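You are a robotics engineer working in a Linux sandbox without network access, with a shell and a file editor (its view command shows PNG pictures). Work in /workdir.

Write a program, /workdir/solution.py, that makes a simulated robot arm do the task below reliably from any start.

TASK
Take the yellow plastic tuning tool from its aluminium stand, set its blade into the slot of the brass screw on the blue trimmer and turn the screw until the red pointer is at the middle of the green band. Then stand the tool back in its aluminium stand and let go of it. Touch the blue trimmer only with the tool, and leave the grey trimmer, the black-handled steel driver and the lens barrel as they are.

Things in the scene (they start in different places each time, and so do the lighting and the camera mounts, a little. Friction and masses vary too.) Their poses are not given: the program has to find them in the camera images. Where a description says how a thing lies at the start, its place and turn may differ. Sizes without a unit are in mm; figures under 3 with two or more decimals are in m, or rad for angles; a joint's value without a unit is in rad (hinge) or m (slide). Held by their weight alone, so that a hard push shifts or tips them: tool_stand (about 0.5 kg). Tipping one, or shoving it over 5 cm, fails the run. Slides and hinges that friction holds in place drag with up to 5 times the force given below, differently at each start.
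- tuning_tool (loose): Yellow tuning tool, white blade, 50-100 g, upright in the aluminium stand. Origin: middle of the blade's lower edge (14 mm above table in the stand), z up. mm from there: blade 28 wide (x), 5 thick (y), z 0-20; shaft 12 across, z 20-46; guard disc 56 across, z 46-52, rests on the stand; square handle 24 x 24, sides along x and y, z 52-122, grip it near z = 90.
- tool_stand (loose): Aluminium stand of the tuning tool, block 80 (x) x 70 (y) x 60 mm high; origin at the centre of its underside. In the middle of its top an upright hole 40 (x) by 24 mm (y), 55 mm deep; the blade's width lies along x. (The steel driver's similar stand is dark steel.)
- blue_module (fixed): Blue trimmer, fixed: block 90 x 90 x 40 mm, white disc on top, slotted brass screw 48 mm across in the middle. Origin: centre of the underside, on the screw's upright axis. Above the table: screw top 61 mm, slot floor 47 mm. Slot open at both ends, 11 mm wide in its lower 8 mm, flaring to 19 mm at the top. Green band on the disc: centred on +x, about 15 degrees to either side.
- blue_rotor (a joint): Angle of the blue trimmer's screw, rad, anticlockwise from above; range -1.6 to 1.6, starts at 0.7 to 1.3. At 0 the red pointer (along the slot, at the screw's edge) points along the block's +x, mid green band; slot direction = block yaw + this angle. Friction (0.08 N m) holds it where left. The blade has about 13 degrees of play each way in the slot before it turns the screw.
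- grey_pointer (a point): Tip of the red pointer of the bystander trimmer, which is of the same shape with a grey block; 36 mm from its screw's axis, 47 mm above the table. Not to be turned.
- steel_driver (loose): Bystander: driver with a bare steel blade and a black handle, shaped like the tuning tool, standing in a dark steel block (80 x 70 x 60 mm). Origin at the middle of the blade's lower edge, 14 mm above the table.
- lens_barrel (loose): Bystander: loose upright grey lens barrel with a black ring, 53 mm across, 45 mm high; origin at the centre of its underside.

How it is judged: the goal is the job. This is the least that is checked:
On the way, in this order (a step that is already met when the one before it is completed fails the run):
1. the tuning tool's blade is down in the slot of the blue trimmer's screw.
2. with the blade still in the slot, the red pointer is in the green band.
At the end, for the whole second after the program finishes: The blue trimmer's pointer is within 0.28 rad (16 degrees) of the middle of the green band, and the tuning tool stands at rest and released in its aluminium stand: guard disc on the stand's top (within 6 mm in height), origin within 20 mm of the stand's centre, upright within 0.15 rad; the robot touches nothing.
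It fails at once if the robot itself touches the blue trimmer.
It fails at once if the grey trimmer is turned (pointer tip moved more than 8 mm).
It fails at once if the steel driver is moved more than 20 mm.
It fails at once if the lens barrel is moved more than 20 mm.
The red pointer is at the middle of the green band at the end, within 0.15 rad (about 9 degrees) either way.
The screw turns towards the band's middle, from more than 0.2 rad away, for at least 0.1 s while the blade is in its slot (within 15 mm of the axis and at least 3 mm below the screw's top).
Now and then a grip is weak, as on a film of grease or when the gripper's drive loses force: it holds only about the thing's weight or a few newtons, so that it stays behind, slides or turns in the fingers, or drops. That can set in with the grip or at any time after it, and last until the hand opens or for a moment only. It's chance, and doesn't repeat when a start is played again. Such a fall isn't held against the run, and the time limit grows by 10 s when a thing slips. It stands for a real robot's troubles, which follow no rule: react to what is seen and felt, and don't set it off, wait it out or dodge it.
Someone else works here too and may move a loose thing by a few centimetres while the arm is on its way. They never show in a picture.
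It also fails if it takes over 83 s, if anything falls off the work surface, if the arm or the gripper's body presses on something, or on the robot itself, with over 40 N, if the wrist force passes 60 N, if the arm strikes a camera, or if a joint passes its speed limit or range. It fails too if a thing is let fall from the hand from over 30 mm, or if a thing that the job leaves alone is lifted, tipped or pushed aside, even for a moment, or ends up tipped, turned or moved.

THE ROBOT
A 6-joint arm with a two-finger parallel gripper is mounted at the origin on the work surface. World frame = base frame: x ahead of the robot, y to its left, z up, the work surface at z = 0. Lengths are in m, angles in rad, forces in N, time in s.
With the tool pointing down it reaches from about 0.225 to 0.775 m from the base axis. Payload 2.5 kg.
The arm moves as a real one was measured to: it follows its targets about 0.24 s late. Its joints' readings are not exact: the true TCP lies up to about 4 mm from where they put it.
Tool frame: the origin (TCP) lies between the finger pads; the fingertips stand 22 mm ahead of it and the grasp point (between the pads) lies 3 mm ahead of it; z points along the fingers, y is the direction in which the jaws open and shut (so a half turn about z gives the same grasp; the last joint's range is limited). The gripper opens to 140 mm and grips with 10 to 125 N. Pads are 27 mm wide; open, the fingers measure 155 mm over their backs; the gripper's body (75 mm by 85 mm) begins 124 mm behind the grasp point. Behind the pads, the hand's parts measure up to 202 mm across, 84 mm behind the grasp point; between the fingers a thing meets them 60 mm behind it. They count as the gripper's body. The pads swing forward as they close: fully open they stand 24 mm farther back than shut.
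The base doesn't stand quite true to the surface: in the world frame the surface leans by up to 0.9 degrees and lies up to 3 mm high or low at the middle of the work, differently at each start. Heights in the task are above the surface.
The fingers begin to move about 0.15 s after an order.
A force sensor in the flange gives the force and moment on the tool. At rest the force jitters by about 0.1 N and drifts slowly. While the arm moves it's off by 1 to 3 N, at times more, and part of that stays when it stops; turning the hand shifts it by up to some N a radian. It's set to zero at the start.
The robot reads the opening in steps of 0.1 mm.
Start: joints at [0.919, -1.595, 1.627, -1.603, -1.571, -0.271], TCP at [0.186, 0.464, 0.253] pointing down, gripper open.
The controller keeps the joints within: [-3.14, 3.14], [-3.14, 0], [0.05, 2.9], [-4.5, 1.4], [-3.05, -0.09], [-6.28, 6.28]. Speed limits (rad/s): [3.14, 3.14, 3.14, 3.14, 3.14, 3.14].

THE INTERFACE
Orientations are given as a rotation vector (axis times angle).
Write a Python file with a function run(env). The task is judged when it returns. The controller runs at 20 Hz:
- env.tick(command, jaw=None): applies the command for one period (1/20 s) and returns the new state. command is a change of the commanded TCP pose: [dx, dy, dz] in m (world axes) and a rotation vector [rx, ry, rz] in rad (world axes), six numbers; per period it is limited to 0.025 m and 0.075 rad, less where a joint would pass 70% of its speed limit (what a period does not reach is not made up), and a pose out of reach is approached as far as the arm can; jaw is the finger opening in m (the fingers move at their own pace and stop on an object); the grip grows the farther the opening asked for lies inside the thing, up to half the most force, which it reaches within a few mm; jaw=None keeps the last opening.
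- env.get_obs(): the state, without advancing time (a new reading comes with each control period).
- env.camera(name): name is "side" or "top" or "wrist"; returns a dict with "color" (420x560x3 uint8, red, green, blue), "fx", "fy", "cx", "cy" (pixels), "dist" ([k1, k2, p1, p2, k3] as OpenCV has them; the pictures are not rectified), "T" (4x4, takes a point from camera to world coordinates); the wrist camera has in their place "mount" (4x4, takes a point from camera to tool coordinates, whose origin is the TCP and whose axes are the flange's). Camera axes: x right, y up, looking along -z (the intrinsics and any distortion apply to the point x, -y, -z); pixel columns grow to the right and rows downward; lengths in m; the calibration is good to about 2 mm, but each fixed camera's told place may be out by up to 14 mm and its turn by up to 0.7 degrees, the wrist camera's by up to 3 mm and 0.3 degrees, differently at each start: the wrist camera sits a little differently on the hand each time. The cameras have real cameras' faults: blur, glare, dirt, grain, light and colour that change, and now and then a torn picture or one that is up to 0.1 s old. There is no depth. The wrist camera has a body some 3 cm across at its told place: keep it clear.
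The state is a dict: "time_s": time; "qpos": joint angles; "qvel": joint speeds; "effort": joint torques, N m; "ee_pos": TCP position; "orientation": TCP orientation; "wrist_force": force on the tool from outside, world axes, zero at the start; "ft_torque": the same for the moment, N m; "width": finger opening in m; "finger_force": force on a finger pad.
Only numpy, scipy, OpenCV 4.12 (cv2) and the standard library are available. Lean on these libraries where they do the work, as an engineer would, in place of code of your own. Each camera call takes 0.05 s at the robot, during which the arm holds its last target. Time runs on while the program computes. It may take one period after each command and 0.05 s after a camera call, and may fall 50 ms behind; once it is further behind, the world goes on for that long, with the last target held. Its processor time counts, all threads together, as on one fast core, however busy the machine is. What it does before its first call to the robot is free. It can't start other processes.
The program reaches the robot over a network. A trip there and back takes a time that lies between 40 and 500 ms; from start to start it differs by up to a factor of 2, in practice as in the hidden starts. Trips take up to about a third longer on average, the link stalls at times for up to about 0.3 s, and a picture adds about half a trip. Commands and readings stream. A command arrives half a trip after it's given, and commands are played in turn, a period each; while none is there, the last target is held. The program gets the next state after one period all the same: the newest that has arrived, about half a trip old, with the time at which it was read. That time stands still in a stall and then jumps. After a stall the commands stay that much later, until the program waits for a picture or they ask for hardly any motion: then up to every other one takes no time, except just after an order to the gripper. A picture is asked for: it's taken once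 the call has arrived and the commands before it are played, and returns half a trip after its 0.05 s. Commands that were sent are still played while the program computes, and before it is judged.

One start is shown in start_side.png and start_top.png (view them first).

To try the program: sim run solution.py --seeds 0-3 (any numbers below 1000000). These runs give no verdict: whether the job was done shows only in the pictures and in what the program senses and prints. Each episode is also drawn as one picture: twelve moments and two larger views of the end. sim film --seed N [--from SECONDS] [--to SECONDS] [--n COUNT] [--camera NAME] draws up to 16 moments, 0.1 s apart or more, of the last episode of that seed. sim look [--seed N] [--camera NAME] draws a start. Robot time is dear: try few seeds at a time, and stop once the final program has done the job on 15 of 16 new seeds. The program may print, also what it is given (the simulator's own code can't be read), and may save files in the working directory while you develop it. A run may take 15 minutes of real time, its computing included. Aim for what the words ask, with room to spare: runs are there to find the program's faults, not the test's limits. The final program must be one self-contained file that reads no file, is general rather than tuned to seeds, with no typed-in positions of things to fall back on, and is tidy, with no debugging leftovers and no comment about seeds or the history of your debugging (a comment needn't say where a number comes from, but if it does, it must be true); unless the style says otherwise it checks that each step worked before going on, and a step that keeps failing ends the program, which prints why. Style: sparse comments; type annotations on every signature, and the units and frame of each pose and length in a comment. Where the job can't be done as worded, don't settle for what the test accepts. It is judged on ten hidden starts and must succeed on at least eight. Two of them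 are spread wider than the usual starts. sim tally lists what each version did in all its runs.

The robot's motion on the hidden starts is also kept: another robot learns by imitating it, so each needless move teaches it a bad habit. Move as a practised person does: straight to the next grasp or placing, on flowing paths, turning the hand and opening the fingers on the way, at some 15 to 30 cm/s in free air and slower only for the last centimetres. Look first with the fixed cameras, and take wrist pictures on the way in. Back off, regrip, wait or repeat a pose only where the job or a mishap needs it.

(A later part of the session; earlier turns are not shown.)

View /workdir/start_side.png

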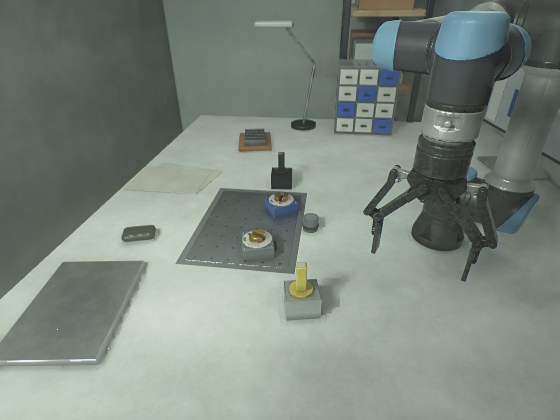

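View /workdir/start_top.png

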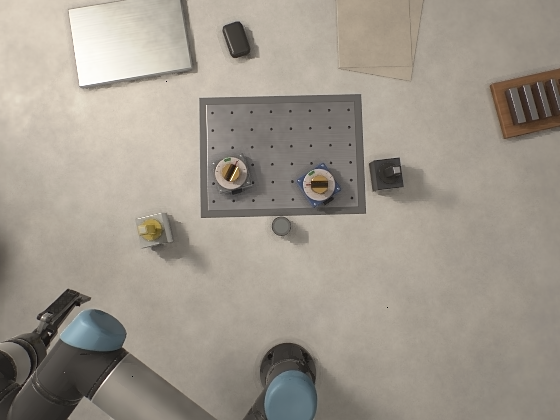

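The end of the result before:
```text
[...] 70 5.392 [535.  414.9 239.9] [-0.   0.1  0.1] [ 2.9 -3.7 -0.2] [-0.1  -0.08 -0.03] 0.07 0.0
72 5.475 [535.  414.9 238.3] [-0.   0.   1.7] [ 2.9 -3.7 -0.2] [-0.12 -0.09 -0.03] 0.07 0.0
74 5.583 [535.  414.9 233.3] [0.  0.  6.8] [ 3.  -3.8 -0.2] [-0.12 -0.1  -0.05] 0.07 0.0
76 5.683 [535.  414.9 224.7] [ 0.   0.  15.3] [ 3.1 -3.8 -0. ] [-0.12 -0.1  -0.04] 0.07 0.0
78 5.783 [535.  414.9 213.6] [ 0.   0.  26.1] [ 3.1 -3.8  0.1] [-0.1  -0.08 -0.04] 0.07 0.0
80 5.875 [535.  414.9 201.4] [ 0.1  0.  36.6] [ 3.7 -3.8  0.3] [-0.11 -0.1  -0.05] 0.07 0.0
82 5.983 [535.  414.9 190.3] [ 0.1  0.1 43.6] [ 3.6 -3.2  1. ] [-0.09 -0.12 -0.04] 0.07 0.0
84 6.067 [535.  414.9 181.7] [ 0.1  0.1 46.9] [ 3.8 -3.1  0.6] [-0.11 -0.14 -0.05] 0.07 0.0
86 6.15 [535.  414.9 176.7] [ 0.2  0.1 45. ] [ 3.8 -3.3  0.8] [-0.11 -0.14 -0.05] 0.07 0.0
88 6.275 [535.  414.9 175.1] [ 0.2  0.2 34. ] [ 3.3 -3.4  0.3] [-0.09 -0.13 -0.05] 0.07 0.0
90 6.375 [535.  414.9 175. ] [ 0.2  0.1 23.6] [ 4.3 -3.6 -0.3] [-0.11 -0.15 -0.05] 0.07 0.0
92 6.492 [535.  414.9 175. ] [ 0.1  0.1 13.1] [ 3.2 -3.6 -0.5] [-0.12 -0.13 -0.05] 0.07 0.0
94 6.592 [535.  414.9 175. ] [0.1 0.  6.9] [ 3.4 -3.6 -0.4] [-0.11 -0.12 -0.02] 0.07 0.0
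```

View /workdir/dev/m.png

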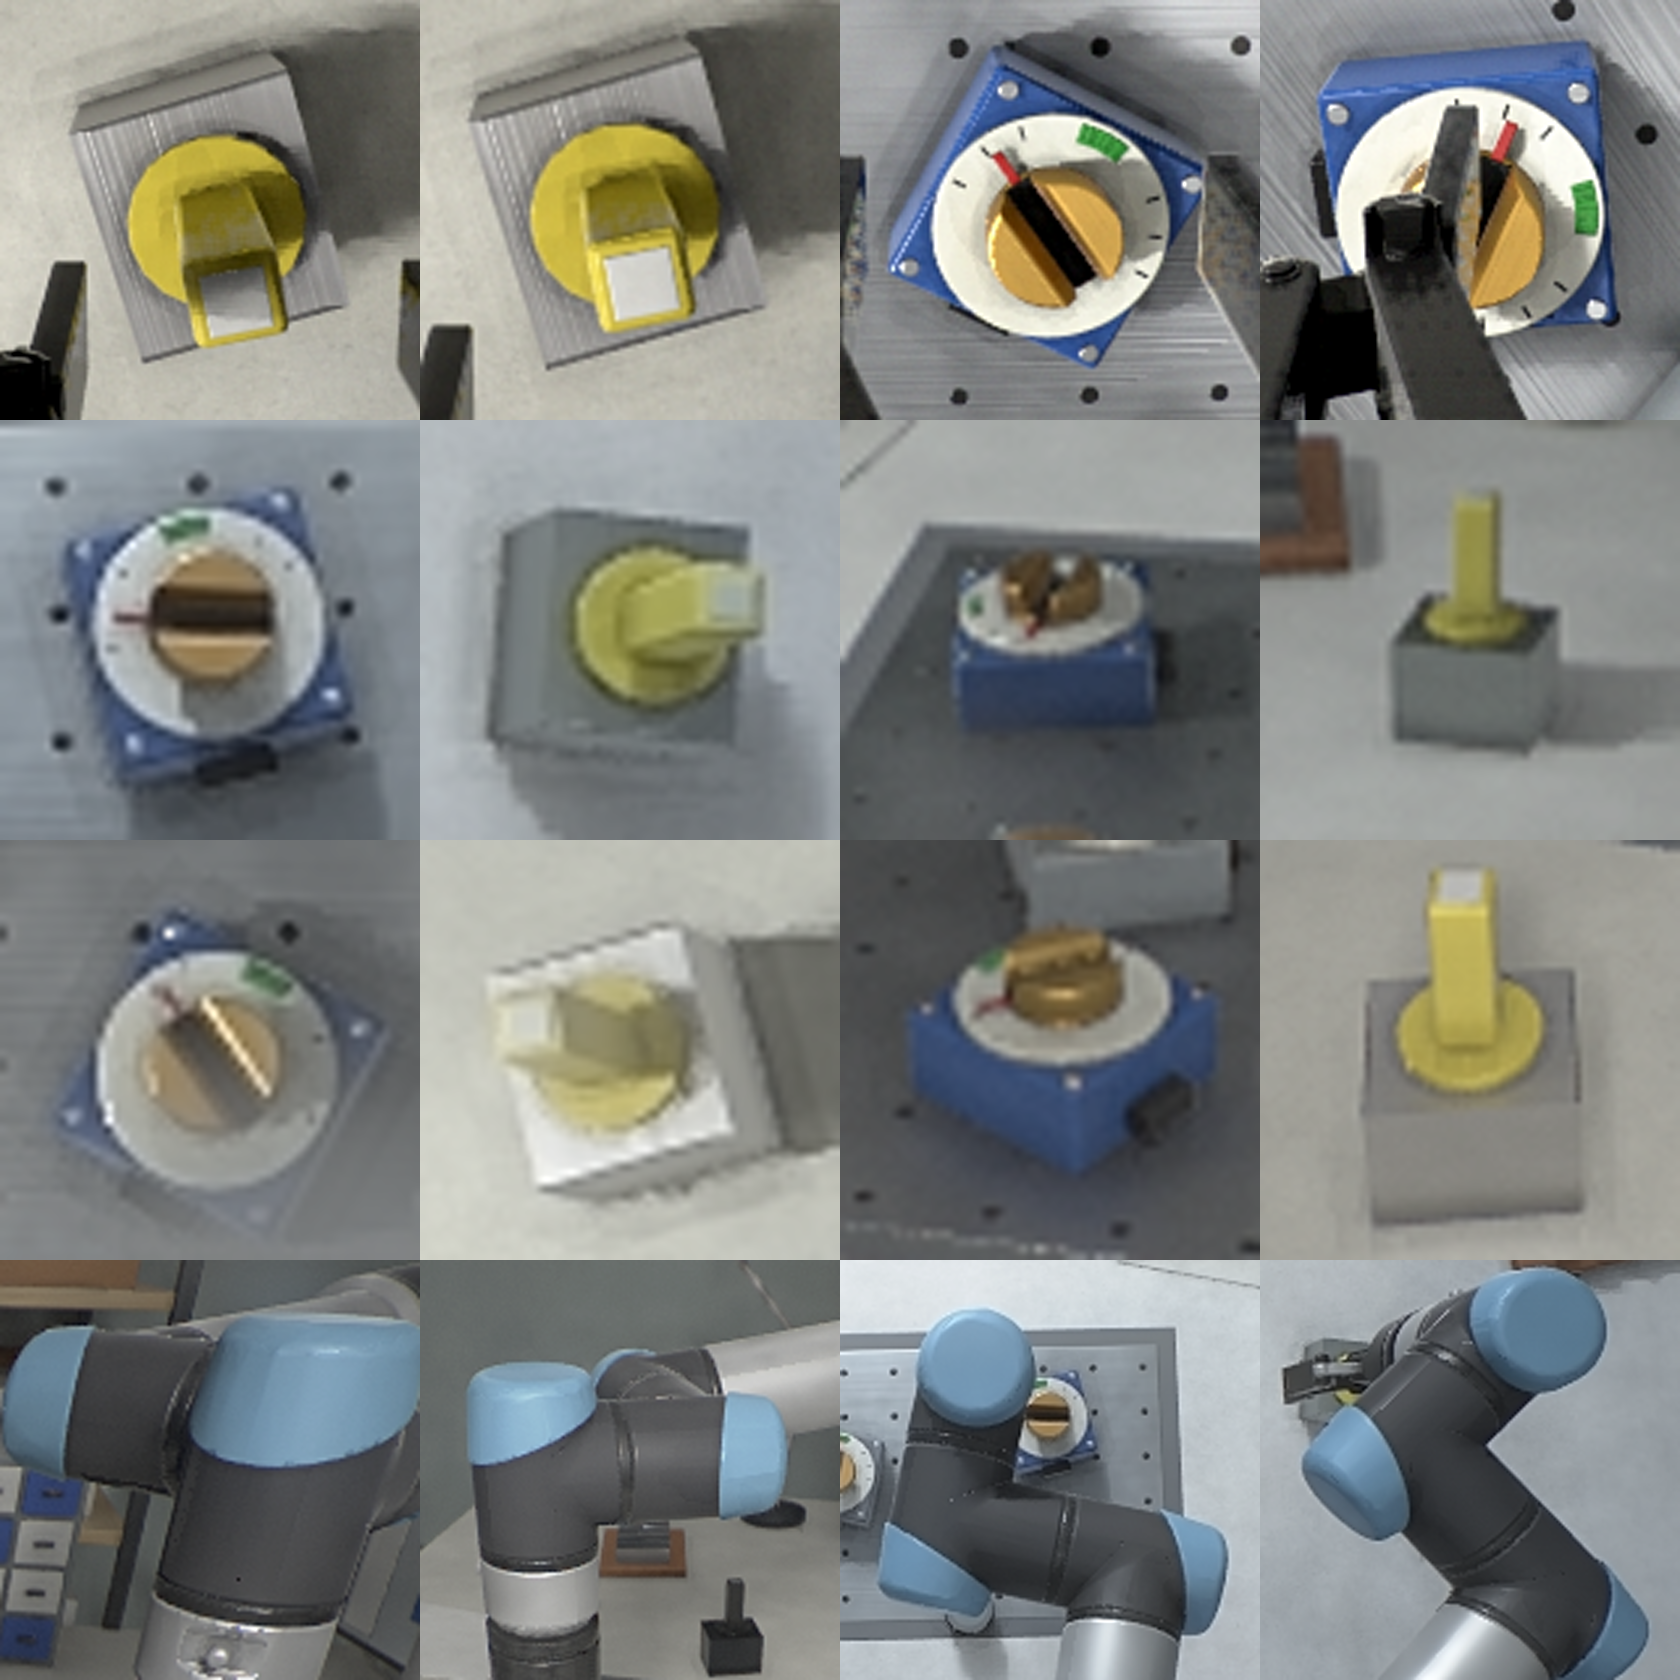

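```bash
cd /workdir; cat > dev/rect.py <<'E'
import cv2,numpy as np,pickle
from scipy.spatial.transform import Rotation as R
log,pics=pickle.load(open('data/p1_2.pkl','rb'))
n,c,a,b=pics[8]
H=np.eye(4);H[:3,:3]=R.from_rotvec(b['orientation']).as_matrix();H[:3,3]=b['ee_pos']
T=H@c['mount']@np.diag([1,-1,-1,1]);M=np.linalg.inv(T)
K=np.array([[c['fx'],0,c['cx']],[0,c['fy'],c['cy']],[0,0,1]])
def back(u,v,z):
    d=T[:3,:3]@np.r_[cv2.undistortPoints(np.array([[[u,v]]],float),K,c['dist'])[0,0],1];return T[:3,3]+d*(z-T[2,3])/d[2]
out=[]
for z in (.040,.043,.047,.061):
    p=back(308,257,.042);print(p)
    g=np.arange(-350,350)*.0002;X,Y=np.meshgrid(g,-g);ya=-.5
    P=np.stack([p[0]+X*np.cos(ya)-Y*np.sin(ya),p[1]+X*np.sin(ya)+Y*np.cos(ya),X*0+z],-1).reshape(-1,3)
    uv=cv2.projectPoints(P,cv2.Rodrigues(M[:3,:3])[0],M[:3,3],K,c['dist'])[0].reshape(700,700,2).astype(np.float32)
    im=cv2.remap(c['color'][...,::-1],uv,None,cv2.INTER_CUBIC)
    for k in range(0,700,50): cv2.line(im,(k,0),(k,699),(255,0,255),1) if k==350 else cv2.line(im,(k,345),(k,355),(255,0,255),1); cv2.line(im,(345,k),(355,k),(255,0,255),1)
    out.append(im)
cv2.imwrite('dev/m.png',np.hstack([out[1],out[3]]))
E
python3 dev/rect.py
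```

View /workdir/dev/m.png

```text
[0.5529179  0.10303106 0.042     ]
[0.5529179  0.10303106 0.042     ]
[0.5529179  0.10303106 0.042     ]
[0.5529179  0.10303106 0.042     ]
```

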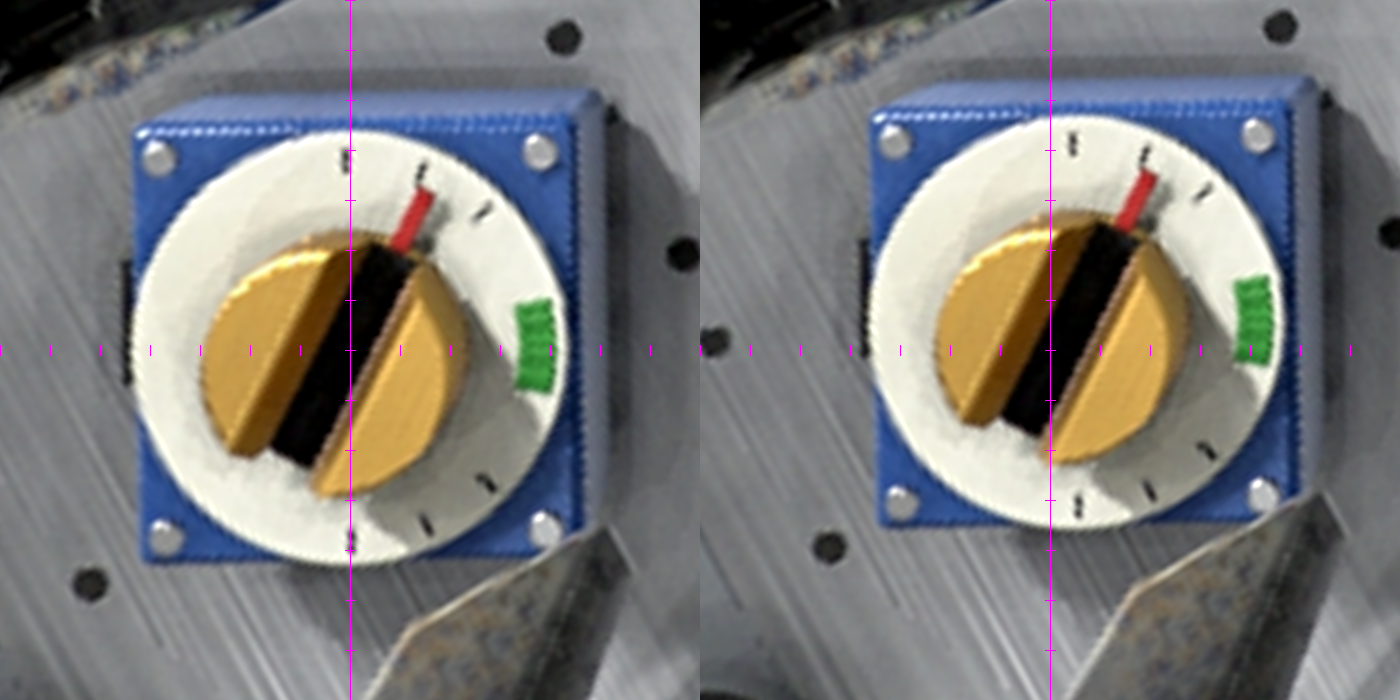

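```bash
cd /workdir; cat > dev/vis.py <<'E'
"""Turn the blue trimmer's screw to the green band with the yellow tuning tool.

Lengths are in m, angles in rad, forces in N. A pose is a 4x4 matrix that takes points of its
thing to the world frame unless a comment names another. "Hand" is the TCP frame, "tool" the
tuning tool, "dial" the blue trimmer.
"""
from __future__ import annotations

from dataclasses import dataclass, field
from typing import Any, Callable

import cv2
import numpy as np
from scipy.linalg import block_diag
from scipy.spatial.transform import Rotation

Array = np.ndarray


# ---------------------------------------------------------------- geometry

def pose(position: Any = (0, 0, 0), turn: Any = (0, 0, 0)) -> Array:
    """Pose from a position (m) and a rotation vector (rad), both in the parent frame."""
    out = np.eye(4)
    out[:3, :3] = cv2.Rodrigues(np.asarray(turn, float))[0]
    out[:3, 3] = position
    return out


def apply(frame: Array, points: Any) -> Array:
    return np.asarray(points) @ frame[:3, :3].T + frame[:3, 3]


def yaw_of(frame: Array) -> float:
    return float(np.arctan2(frame[1, 0], frame[0, 0]))


def wrap(angle: float, period: float = 2 * np.pi) -> float:
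    return (angle + period / 2) % period - period / 2


def box(x: tuple, y: tuple, z: tuple) -> Array:
    return np.array([(a, b, c) for a in x for b in y for c in z], float)


RING = np.linspace(0, 2 * np.pi, 32, endpoint=False)  # rad


def drum(radius: float, *heights: float) -> Array:
    return np.array([(radius * np.cos(a), radius * np.sin(a), z) for z in heights for a in RING])


# Denavit-Hartenberg rows: angle offset (rad), d (m), a (m), twist (rad).
DH = ((np.pi, 0.1625, 0, np.pi / 2), (0, 0, -0.425, 0), (0, 0, -0.392, 0),
      (0, 0.134, 0, np.pi / 2), (0, 0.1, 0, -np.pi / 2), (-np.pi / 2, 0.3214, 0, 0))


def link_poses(joints: Array) -> list[Array]:
    """World poses of the six links; the last is the hand."""
    frames, frame = [], np.eye(4)
    for q, (offset, d, a, twist) in zip(joints, DH):
        c, s, ct, st = np.cos(q + offset), np.sin(q + offset), np.cos(twist), np.sin(twist)
        frame = frame @ np.array([[c, -s * ct, s * st, a * c], [s, c * ct, -c * st, a * s],
                                  [0, st, ct, d], [0, 0, 0, 1]])
        frames.append(frame)
    return frames


# ---------------------------------------------------------------- shapes

# Weights on white-balanced red, green, blue that rise on entering a part of that colour.
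YELLOW, BLUE, GREEN, RED = (0.3, 0.7, -1.0), (-1.0, 0.0, 1.0), (-1.0, 1.6, -0.6), (1.2, -1.2, 0.0)
CYAN, WHITE, DARK = (-2.0, 2.4, -0.4), (0.6, 0.3, -0.2), (-0.3, -0.4, -0.3)


@dataclass
class Part:
    """A convex piece of a thing, matched in pictures by its outline."""
    points: Array  # m, frame of the thing
    tint: tuple | None  # None: its outline may be lighter or darker than what is round it
    hidden_by: tuple = ()  # corner sets (m, frame of the thing) that lie in front of it
    rim: int = 0  # so many of the first points form a rim that is seen on its near side only


def cap(shape: Array, height: float) -> list[Part]:
    """A joint's blue cap: z along the joint, x towards the next link; shape and height in m."""
    waves = np.cos(np.outer(RING, (0, 1, 2)))
    rings = [(waves @ shape[0:3], waves @ shape[3:6]), (waves @ shape[6:9], shape[9]),
             (waves[:, :2] @ shape[10:12], 0.0)]
    points = [np.column_stack([r * np.cos(RING), r * np.sin(RING), height - depth + 0 * r])
              for r, depth in rings]
    return [Part(np.vstack(points), CYAN, rim=len(RING))]


def mount(shift: float, z: Any, x: Any) -> Array:
    """Pose in a link's frame, shifted along the link's z (m), with the given axes."""
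    out = pose((0, 0, shift))
    out[:3, :3] = np.column_stack([x, np.cross(z, x), z])
    return out


SMALL_CAP = np.array([.041, .003, .001, .030, -.010, 0, .037, 0, 0, .006, .031, 0])
LARGE_CAP = np.array([.062, .004, .001, .040, -.014, 0, .055, 0, 0, .008, .047, 0])
CAP_H = [.056, .056, .056, .073, .073, .073]
EX, EY, EZ = np.eye(3)
# Link, pose in the link's frame and shape of each cap.
CAPS = ((4, mount(0, -EZ, EY), cap(SMALL_CAP, CAP_H[0])),
        (3, mount(0, -EZ, -EY), cap(SMALL_CAP, CAP_H[1])),
        (2, mount(0.007, -EZ, EX), cap(SMALL_CAP, CAP_H[2])),
        (0, mount(0, EY, EZ), cap(LARGE_CAP, CAP_H[3])),
        (1, mount(0.138, EZ, EX), cap(LARGE_CAP, CAP_H[4])),
        (1, pose((0.425, 0, 0)) @ mount(0.138, EZ, -EX), cap(LARGE_CAP, CAP_H[5])))

TOOL_IN_STAND = 0.014  # m, height of the tool's origin above the table
HANDLE = box((-0.012, 0.012), (-0.012, 0.012), (0.052, 0.122))  # m, tool frame
GUARD = drum(0.028, 0.046, 0.052)  # m, tool frame
TOOL = [Part(GUARD, YELLOW, (HANDLE,)), Part(HANDLE, YELLOW, (GUARD,))]

STAND_BLOCK = box((-0.04, 0.04), (-0.035, 0.035), (0, 0.06))  # m, stand frame
STAND_TOP = STAND_BLOCK[1::2]
STOOD_TOOL = (HANDLE + TOOL_IN_STAND * EZ, GUARD + TOOL_IN_STAND * EZ)  # m, stand frame
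FULL_STAND = [Part(STAND_TOP, None, STOOD_TOOL), Part(STAND_BLOCK, None, (STAND_TOP, *STOOD_TOOL))]
EMPTY_STAND = [Part(STAND_TOP, None), Part(STAND_BLOCK, None, (STAND_TOP,)),
               Part(box((-0.02, 0.02), (-0.012, 0.012), (0.06,)), None)]

SCREW_TOP, SLOT_FLOOR, FACE_TOP = 0.061, 0.047, 0.042  # m above the table
SCREW, FACE = drum(0.024, FACE_TOP, SCREW_TOP), drum(0.044, 0.04, FACE_TOP)  # m, dial frame
DIAL = [Part(FACE, WHITE, (SCREW,)),
        Part(box((-0.045, 0.045), (-0.045, 0.045), (0, 0.04)), BLUE, (FACE, SCREW)),
        Part(box((0.033, 0.041), (-0.0093, 0.0093), (FACE_TOP,)), GREEN, (SCREW,))]


def arm_hulls(links: list[Array], width: float) -> list[Array]:
    """Corner sets (m, world) that enclose the arm and the gripper opened to width (m)."""
    swing = 0.024 * (width / 0.14) ** 2  # m that the pads stand back
    half = width / 2
    hand = [drum(0.045, -0.38, -0.12)]
    for side in (-1, 1):
        hand.append(box((-0.014, 0.014), (side * half, side * (half + 0.009)), (-0.045 - swing, 0.022 - swing)))
        knuckle = box((-0.018, 0.018), (side * half, side * (half + 0.032)), (-0.04 - swing,))
        elbow = box((-0.02, 0.02), (side * 0.005, side * (0.065 + half / 2)), (-0.125,))
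        hand.append(np.vstack([knuckle, elbow]))
    hulls = [apply(links[5], points) for points in hand]
    hulls.append(apply(links[3], drum(0.042, -0.056, 0.1)))
    hulls.append(apply(links[2], drum(0.042, -0.05, 0.134)))
    hulls.append(apply(links[2] @ mount(0.007, EX, EY), drum(0.043, 0, 0.392)))
    return hulls


# ---------------------------------------------------------------- pictures

class View:
    """A picture with its camera's told calibration and the arm's state when it was taken."""

    def __init__(self, name: str, shot: dict, state: dict) -> None:
        self.name, self.state = name, state
        self.matrix = np.array([[shot["fx"], 0, shot["cx"]], [0, shot["fy"], shot["cy"]], [0, 0, 1]])
        self.dist = np.asarray(shot["dist"], float)
        # Camera pose with OpenCV's axes, in the hand frame for the wrist, else in the world.
        self.told = np.asarray(shot["mount" if name == "wrist" else "T"]) @ np.diag([1., -1, -1, 1])
        table = shot["color"][140 if name == "side" else 0::6, ::6].reshape(-1, 3).astype(np.float32)
        light = table.sum(1)
        low, high = np.percentile(light, (55, 90))
        white = table[(light >= low) & (light <= high)].mean(0)
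        self.level = float(white.min())
        self.image = shot["color"].astype(np.float32) / np.maximum(white, 8)
        self.size = np.array(self.image.shape[1::-1])
        self._channels: dict = {}

    def channel(self, tint: tuple | None) -> Array:
        if tint not in self._channels:
            weights = np.float32([tint or (0.3, 0.5, 0.2)])
            self._channels[tint] = cv2.GaussianBlur(cv2.transform(self.image, weights), (0, 0), 0.7)
        return self._channels[tint]

    def sample(self, tint: tuple | None, pixels: Array) -> Array:
        grid = pixels.reshape(len(pixels), -1, 2).astype(np.float32)
        values = cv2.remap(self.channel(tint), grid, None, cv2.INTER_LINEAR, borderMode=cv2.BORDER_REPLICATE)
        return values.reshape(pixels.shape[:-1])

    def project(self, points: Array) -> Array:
        """Pixels of points (m, camera frame)."""
        depth = np.maximum(points[..., 2], 0.02)
        x, y = np.clip(points[..., 0] / depth, -1.3, 1.3), np.clip(points[..., 1] / depth, -1.3, 1.3)
        k1, k2, p1, p2, k3 = self.dist
        r2 = x * x + y * y
        scale = 1 + r2 * (k1 + r2 * (k2 + r2 * k3))
        bent = (x * scale + 2 * p1 * x * y + p2 * (r2 + 2 * x * x),
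                y * scale + 2 * p2 * x * y + p1 * (r2 + 2 * y * y))
        return np.stack(bent, -1) * np.diag(self.matrix)[:2] + self.matrix[:2, 2]


def hull_of(pixels: Array) -> tuple[Array, Array, Array]:
    """Indices of the hull's corners, and the outward normals and lengths of its sides."""
    order = cv2.convexHull(pixels.astype(np.float32), returnPoints=False)[:, 0]
    sides = pixels[np.roll(order, -1)] - pixels[order]
    lengths = np.maximum(np.hypot(*sides.T), 1e-9)
    return order, sides[:, ::-1] * (1, -1) / lengths[:, None], lengths


def outside(pixels: Array, corners: Array, margin: float) -> Array:
    order, normals, _ = hull_of(corners)
    return (pixels @ normals.T - (corners[order] * normals).sum(1)).max(1) > margin


@dataclass
class Outline:
    """Visible points of a part's outline."""
    tint: tuple | None
    points: Array  # m, frame of the thing
    pixels: Array
    normals: Array  # outward, in the picture


def outlines(parts: list[Part], view: View, relative: Array, covers: list[Array]) -> list[Outline]:
    """What shows of parts at the pose relative (camera frame) behind covers (pixel hulls)."""
    found = []
    for part in parts:
        order, normals, lengths = hull_of(view.project(apply(relative, part.points)))
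        ends = np.cumsum(lengths)
        along = np.linspace(0, ends[-1], int(np.clip(ends[-1] / 1.5, 8, 64)), endpoint=False) + 0.4
        side = np.minimum(np.searchsorted(ends, along), len(ends) - 1)
        left = (ends[side] - along) / lengths[side]
        first, second = order[side], np.roll(order, -1)[side]
        points = part.points[first] * left[:, None] + part.points[second] * (1 - left[:, None])
        seen = apply(relative, points)
        pixels = view.project(seen)
        keep = ((pixels > 3) & (pixels < view.size - 4)).all(1)
        if part.rim:
            facing = (points * (1, 1, 0) + 0.01 * EZ) @ relative[:3, :3].T
            keep &= (np.maximum(first, second) >= part.rim) | ((facing * seen).sum(1) < 0)
        for corners in [view.project(apply(relative, p)) for p in part.hidden_by] + covers:
            keep &= outside(pixels, corners, 1.0)
        if keep.any():
            found.append(Outline(part.tint, points[keep], pixels[keep], normals[side][keep]))
    return found


CONTRAST = 0.05  # of the table's brightness: a step of this size counts as half an edge


def best_shift(lines: list[Outline], view: View, reach: int) -> tuple[float, Array]:
    """Score (0 to 1) and shift (pixels) of the outlines' best match within reach (pixels)."""
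    span = 2 * reach + 1
    total = np.zeros((span, span), np.float32)
    for line in lines:
        corner = np.floor(line.pixels.min(0)).astype(int) - reach - 1
        size = np.ceil(line.pixels.max(0)).astype(int) + reach + 3 - corner
        patch = cv2.getRectSubPix(view.channel(line.tint), tuple(map(int, size)),
                                  tuple(map(float, corner + (size - 1) / 2)))
        slopes = [np.lib.stride_tricks.sliding_window_view(g * 2, (span, span)) for g in np.gradient(patch)]
        u, v = (np.rint(line.pixels).astype(int) - corner - reach).T
        down, right = slopes[0][v, u], slopes[1][v, u]
        nx, ny = line.normals.T.astype(np.float32)[:, :, None, None]
        across = -(right * nx + down * ny)
        step = (np.abs(across) if line.tint is None else across) - np.abs(right * ny - down * nx)
        step = np.maximum(step, 0)
        total += (step / (step + CONTRAST)).sum(0)
    _, peak, _, place = cv2.minMaxLoc(total)
    return peak / max(sum(len(line.pixels) for line in lines), 1), np.array(place, float) - reach


def edge_offsets(line: Outline, view: View, shift: Array) -> tuple[Array, Array]:
    """How far outward (pixels) the edge lies from each shifted outline point, and how clearly."""
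    steps = np.arange(-3, 3.1, 0.25)
    tangents = line.normals[:, ::-1] * (1, -1)
    grid = (line.pixels + shift)[:, None, None] + steps[:, None, None] * line.normals[:, None, None] \
        + np.array([-0.8, 0, 0.8])[:, None] * tangents[:, None, None]
    profile = view.sample(line.tint, grid).mean(2)
    fall = profile[:, :-6] - profile[:, 6:]
    fall = np.abs(fall) if line.tint is None else fall
    peak = (fall * (1 - (steps[3:-3] / 4) ** 2)).argmax(1)
    inner = np.clip(peak, 2, fall.shape[1] - 3)
    before, top, after = (fall[np.arange(len(peak)), inner + k] for k in (-2, 0, 2))
    nudge = np.clip(0.25 * (after - before) / np.maximum(2 * top - before - after, 1e-6), -0.5, 0.5)
    clear = np.where((peak == inner) & (top > 0), top ** 2 / (top ** 2 + CONTRAST ** 2), 0)
    return steps[3:-3][inner] + nudge, clear


# ---------------------------------------------------------------- estimation

# Slices of the estimated state. Cameras: error of place (m) and turn (rad) in the camera's frame.
CAMERA = {"top": slice(0, 6), "side": slice(6, 12), "wrist": slice(12, 18)}
JOINTS = slice(18, 24)  # rad, true minus read
AGE = slice(24, 25)  # s, age of the picture at hand
TABLE = slice(25, 28)  # height (m) at the middle of the work, slopes along world x and y
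DIAL_AT = slice(28, 31)  # x, y (m), yaw (rad), world
STAND_AT = slice(31, 34)  # x, y (m), yaw (rad), world
STOOD = slice(34, 37)  # x, y (m), yaw (rad) of the tool in the stand's frame
HELD = slice(37, 43)  # shift (m) and turn (rad) of the tool from the ideal grasp, tool axes

MID_REACH = np.array([0.5, 0.0])  # m, world
GRIP_HEIGHT = 0.09  # m, tool frame
GRIP = pose((0, 0, 0.003), (np.pi, 0, 0))  # tool's axes at the grasp point, hand frame
Placer = Callable[[Array, list], Array]  # pose of a thing from the state and the link poses


def on_table(x: Array, place: Array) -> Array:
    height, along_x, along_y = x[TABLE]
    z = height + (place[:2] - MID_REACH) @ (along_x, along_y)
    return pose((*place[:2], z), (along_y, -along_x, 0)) @ pose(turn=(0, 0, place[2]))


def dial_pose(x: Array, links: Any = None) -> Array:
    return on_table(x, x[DIAL_AT])


def stand_pose(x: Array, links: Any = None) -> Array:
    return on_table(x, x[STAND_AT])


def stood_pose(x: Array, links: Any = None) -> Array:
    return stand_pose(x) @ pose((*x[STOOD][:2], TOOL_IN_STAND), (0, 0, x[STOOD][2]))


def tool_in_hand(x: Array) -> Array:
    return GRIP @ pose(x[HELD][:3], x[HELD][3:]) @ pose((0, 0, -GRIP_HEIGHT))


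def held_pose(x: Array, links: list[Array]) -> Array:
    return links[5] @ tool_in_hand(x)


class Scene:
    """Kalman filter over the things' poses and the errors of the cameras and joints."""

    def __init__(self) -> None:
        fixed, wrist = [0.008] * 3 + [0.007] * 3, [0.0018] * 3 + [0.003] * 3
        spread = fixed + fixed + wrist + [0.002] * 6 + [0.04] + [0.002, 0.008, 0.008] + [0.02] * 15
        self.x = np.zeros(len(spread))
        self.cov = np.diag(np.square(spread))
        self.holding = False

    def reset(self, part: slice, spread: Any, mean: Any = None) -> None:
        self.cov[part, :] = self.cov[:, part] = 0
        self.cov[part, part] = np.diag(np.square(spread))
        if mean is not None:
            self.x[part] = mean

    def loosen(self, part: slice, spread: Any) -> None:
        self.cov[part, part] += np.diag(np.square(spread))

    def links(self, x: Array, view: View) -> list[Array]:
        return link_poses(view.state["qpos"] + x[JOINTS] - view.state["qvel"] * x[AGE])

    def camera(self, x: Array, view: View, links: list[Array]) -> Array:
        error = x[CAMERA[view.name]]
        told = links[5] @ view.told if view.name == "wrist" else view.told
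        return told @ pose(error[:3], error[3:])

    def relative(self, place: Placer, view: View, x: Array | None = None) -> Array:
        """Pose of a thing in the camera's frame."""
        x = self.x if x is None else x
        links = self.links(x, view)
        return np.linalg.solve(self.camera(x, view, links), place(x, links))

    def covers(self, view: View, place: Placer) -> list[Array]:
        """Pixel hulls of the arm, and of the tool if it is carried past the thing."""
        links = self.links(self.x, view)
        hulls = arm_hulls(links, view.state["width"])
        if view.name == "wrist":
            hulls = hulls[1:5]
        if self.holding and place is not held_pose:
            stem = box((-0.014, 0.014), (-0.006, 0.006), (0, 0.046))
            hulls += [apply(held_pose(self.x, links), points) for points in (HANDLE, GUARD, stem)]
        inverse = np.linalg.inv(self.camera(self.x, view, links))
        return [view.project(apply(inverse, points)) for points in hulls]

    def fit(self, parts: list[Part], place: Placer, view: View, covered: bool = True,
            need: float = 0.45, reach: int | None = None) -> bool | None:
        """Correct the state by a thing's outline. False: it isn't there. None: it's out of sight."""
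        covers = self.covers(view, place) if covered else []
        relative = self.relative(place, view)
        lines = outlines(parts, view, relative, covers)
        if sum(len(line.points) for line in lines) < 20:
            return None
        slopes = np.array([self.relative(place, view, self.x + step) - relative
                           for step in 1e-5 * np.eye(len(self.x))]) / 1e-5

        def motion(points: Array) -> Array:
            """Pixels per unit of state, shaped (state, point, 2)."""
            seen = apply(relative, points)
            moves = points @ slopes[:, :3, :3].transpose(0, 2, 1) + slopes[:, None, :3, 3]
            return (view.project(seen + 1e-5 * moves) - view.project(seen)) / 1e-5

        middle = motion(np.vstack([line.points for line in lines]).mean(0, keepdims=True))[:, 0]
        doubt = middle.T @ self.cov @ middle + 0.5 * np.eye(2)
        reach = reach or int(min(3 * np.sqrt(np.linalg.eigvalsh(doubt)[1]) + 1, 40))
        score, shift = best_shift(lines, view, reach)
        x = self.x + self.cov @ middle @ np.linalg.solve(doubt, shift)
        surprise = shift @ np.linalg.solve(doubt, shift)
        for tolerance in (2.0, 1.2, 0.8, 0.8):  # pixels
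            relative = self.relative(place, view, x)
            lines = outlines(parts, view, relative, covers)
            if not lines:
                return None
            offsets, clear = map(np.concatenate, zip(*(edge_offsets(line, view, np.zeros(2)) for line in lines)))
            normals = np.vstack([line.normals for line in lines])
            rows = np.einsum("spk,pk->ps", motion(np.vstack([line.points for line in lines])), normals)
            # A whole outline may seem shifted, and each part swollen or shrunk, by some 0.3 pixel.
            swell = block_diag(*(np.ones((len(line.points), 1)) for line in lines))
            bias = np.hstack([0.2 * normals, 0.4 * swell])
            plain = offsets - 0.7 * swell @ np.array([np.median(offsets[c > 0]) for c in swell.T]).clip(-0.7, 0.7)
            weight = clear / (1 + (plain / tolerance) ** 2) ** 2
            noise = np.diag(0.6 ** 2 / np.maximum(weight, 1e-6)) + bias @ bias.T
            gain = np.linalg.solve(rows @ self.cov @ rows.T + noise, rows @ self.cov).T
            x = self.x + gain @ (offsets + rows @ (x - self.x))
        self.last = (score, weight.mean(), surprise, len(weight), shift, lines, offsets, weight)
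        if weight.mean() < need or surprise > 20:
            return False
        self.x, self.cov = x, self.cov - gain @ rows @ self.cov
        self.cov = (self.cov + self.cov.T) / 2
        return True

    def calibrate(self, view: View) -> int:
        """Correct a fixed camera's pose by the arm's blue caps; returns how many were found."""
        found = 0
        for link, offset, parts in CAPS:
            found += bool(self.fit(parts, lambda x, links: links[link] @ offset, view, covered=False, need=0.35))
        return found
E
cat > dev/draw.py <<'E'
import cv2,numpy as np
def canvas(view,s=2):
    return cv2.resize(np.uint8(np.clip(view.image[...,::-1]*170,0,255)),None,fx=s,fy=s,interpolation=cv2.INTER_CUBIC)
def dots(im,px,col,s=2,r=1):
    for p in px: cv2.circle(im,tuple(np.int32(((p+.5)*s-.5)*16)),int(r*16),col,-1,cv2.LINE_AA,4)
E
cat > dev/t1.py <<'E'
import sys;sys.path.insert(0,'dev')
from vis import *;from draw import *;import pickle,time
log,pics=pickle.load(open('data/p1_1.pkl','rb'))
sc=Scene();ims=[]
for n,c,a,b in pics:
    if n=='wrist':continue
    v=View(n,c,b);im=canvas(v,1.2)
    for link,off,parts in CAPS:
        pl=lambda x,l:l[link]@off
        for l in outlines(parts,v,sc.relative(pl,v),[]): dots(im,l.pixels,(0,0,255),1.2)
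    ims.append(im)
cv2.imwrite('dev/m.png',np.vstack([np.hstack(ims[0::2]),np.hstack(ims[1::2])]))
print(link_poses(b['qpos'])[5],pose(b['ee_pos'],b['orientation']))
E
python3 dev/t1.py
```

View /workdir/dev/m.png

```text
[[ 5.40295574e-01  8.41475307e-01 -2.77817320e-06  5.82228090e-01]
 [ 8.41475307e-01 -5.40295574e-01 -2.77773373e-05  3.30964087e-04]
 [-2.48749782e-05  1.26702083e-05 -1.00000000e+00  1.50485099e-01]
 [ 0.00000000e+00  0.00000000e+00  0.00000000e+00  1.00000000e+00]] [[ 5.40295574e-01  8.41475307e-01 -2.77817320e-06  5.82228089e-01]
 [ 8.41475307e-01 -5.40295574e-01 -2.77773373e-05  3.30951142e-04]
 [-2.48749782e-05  1.26702083e-05 -1.00000000e+00  1.50519099e-01]
 [ 0.00000000e+00  0.00000000e+00  0.00000000e+00  1.00000000e+00]]
```

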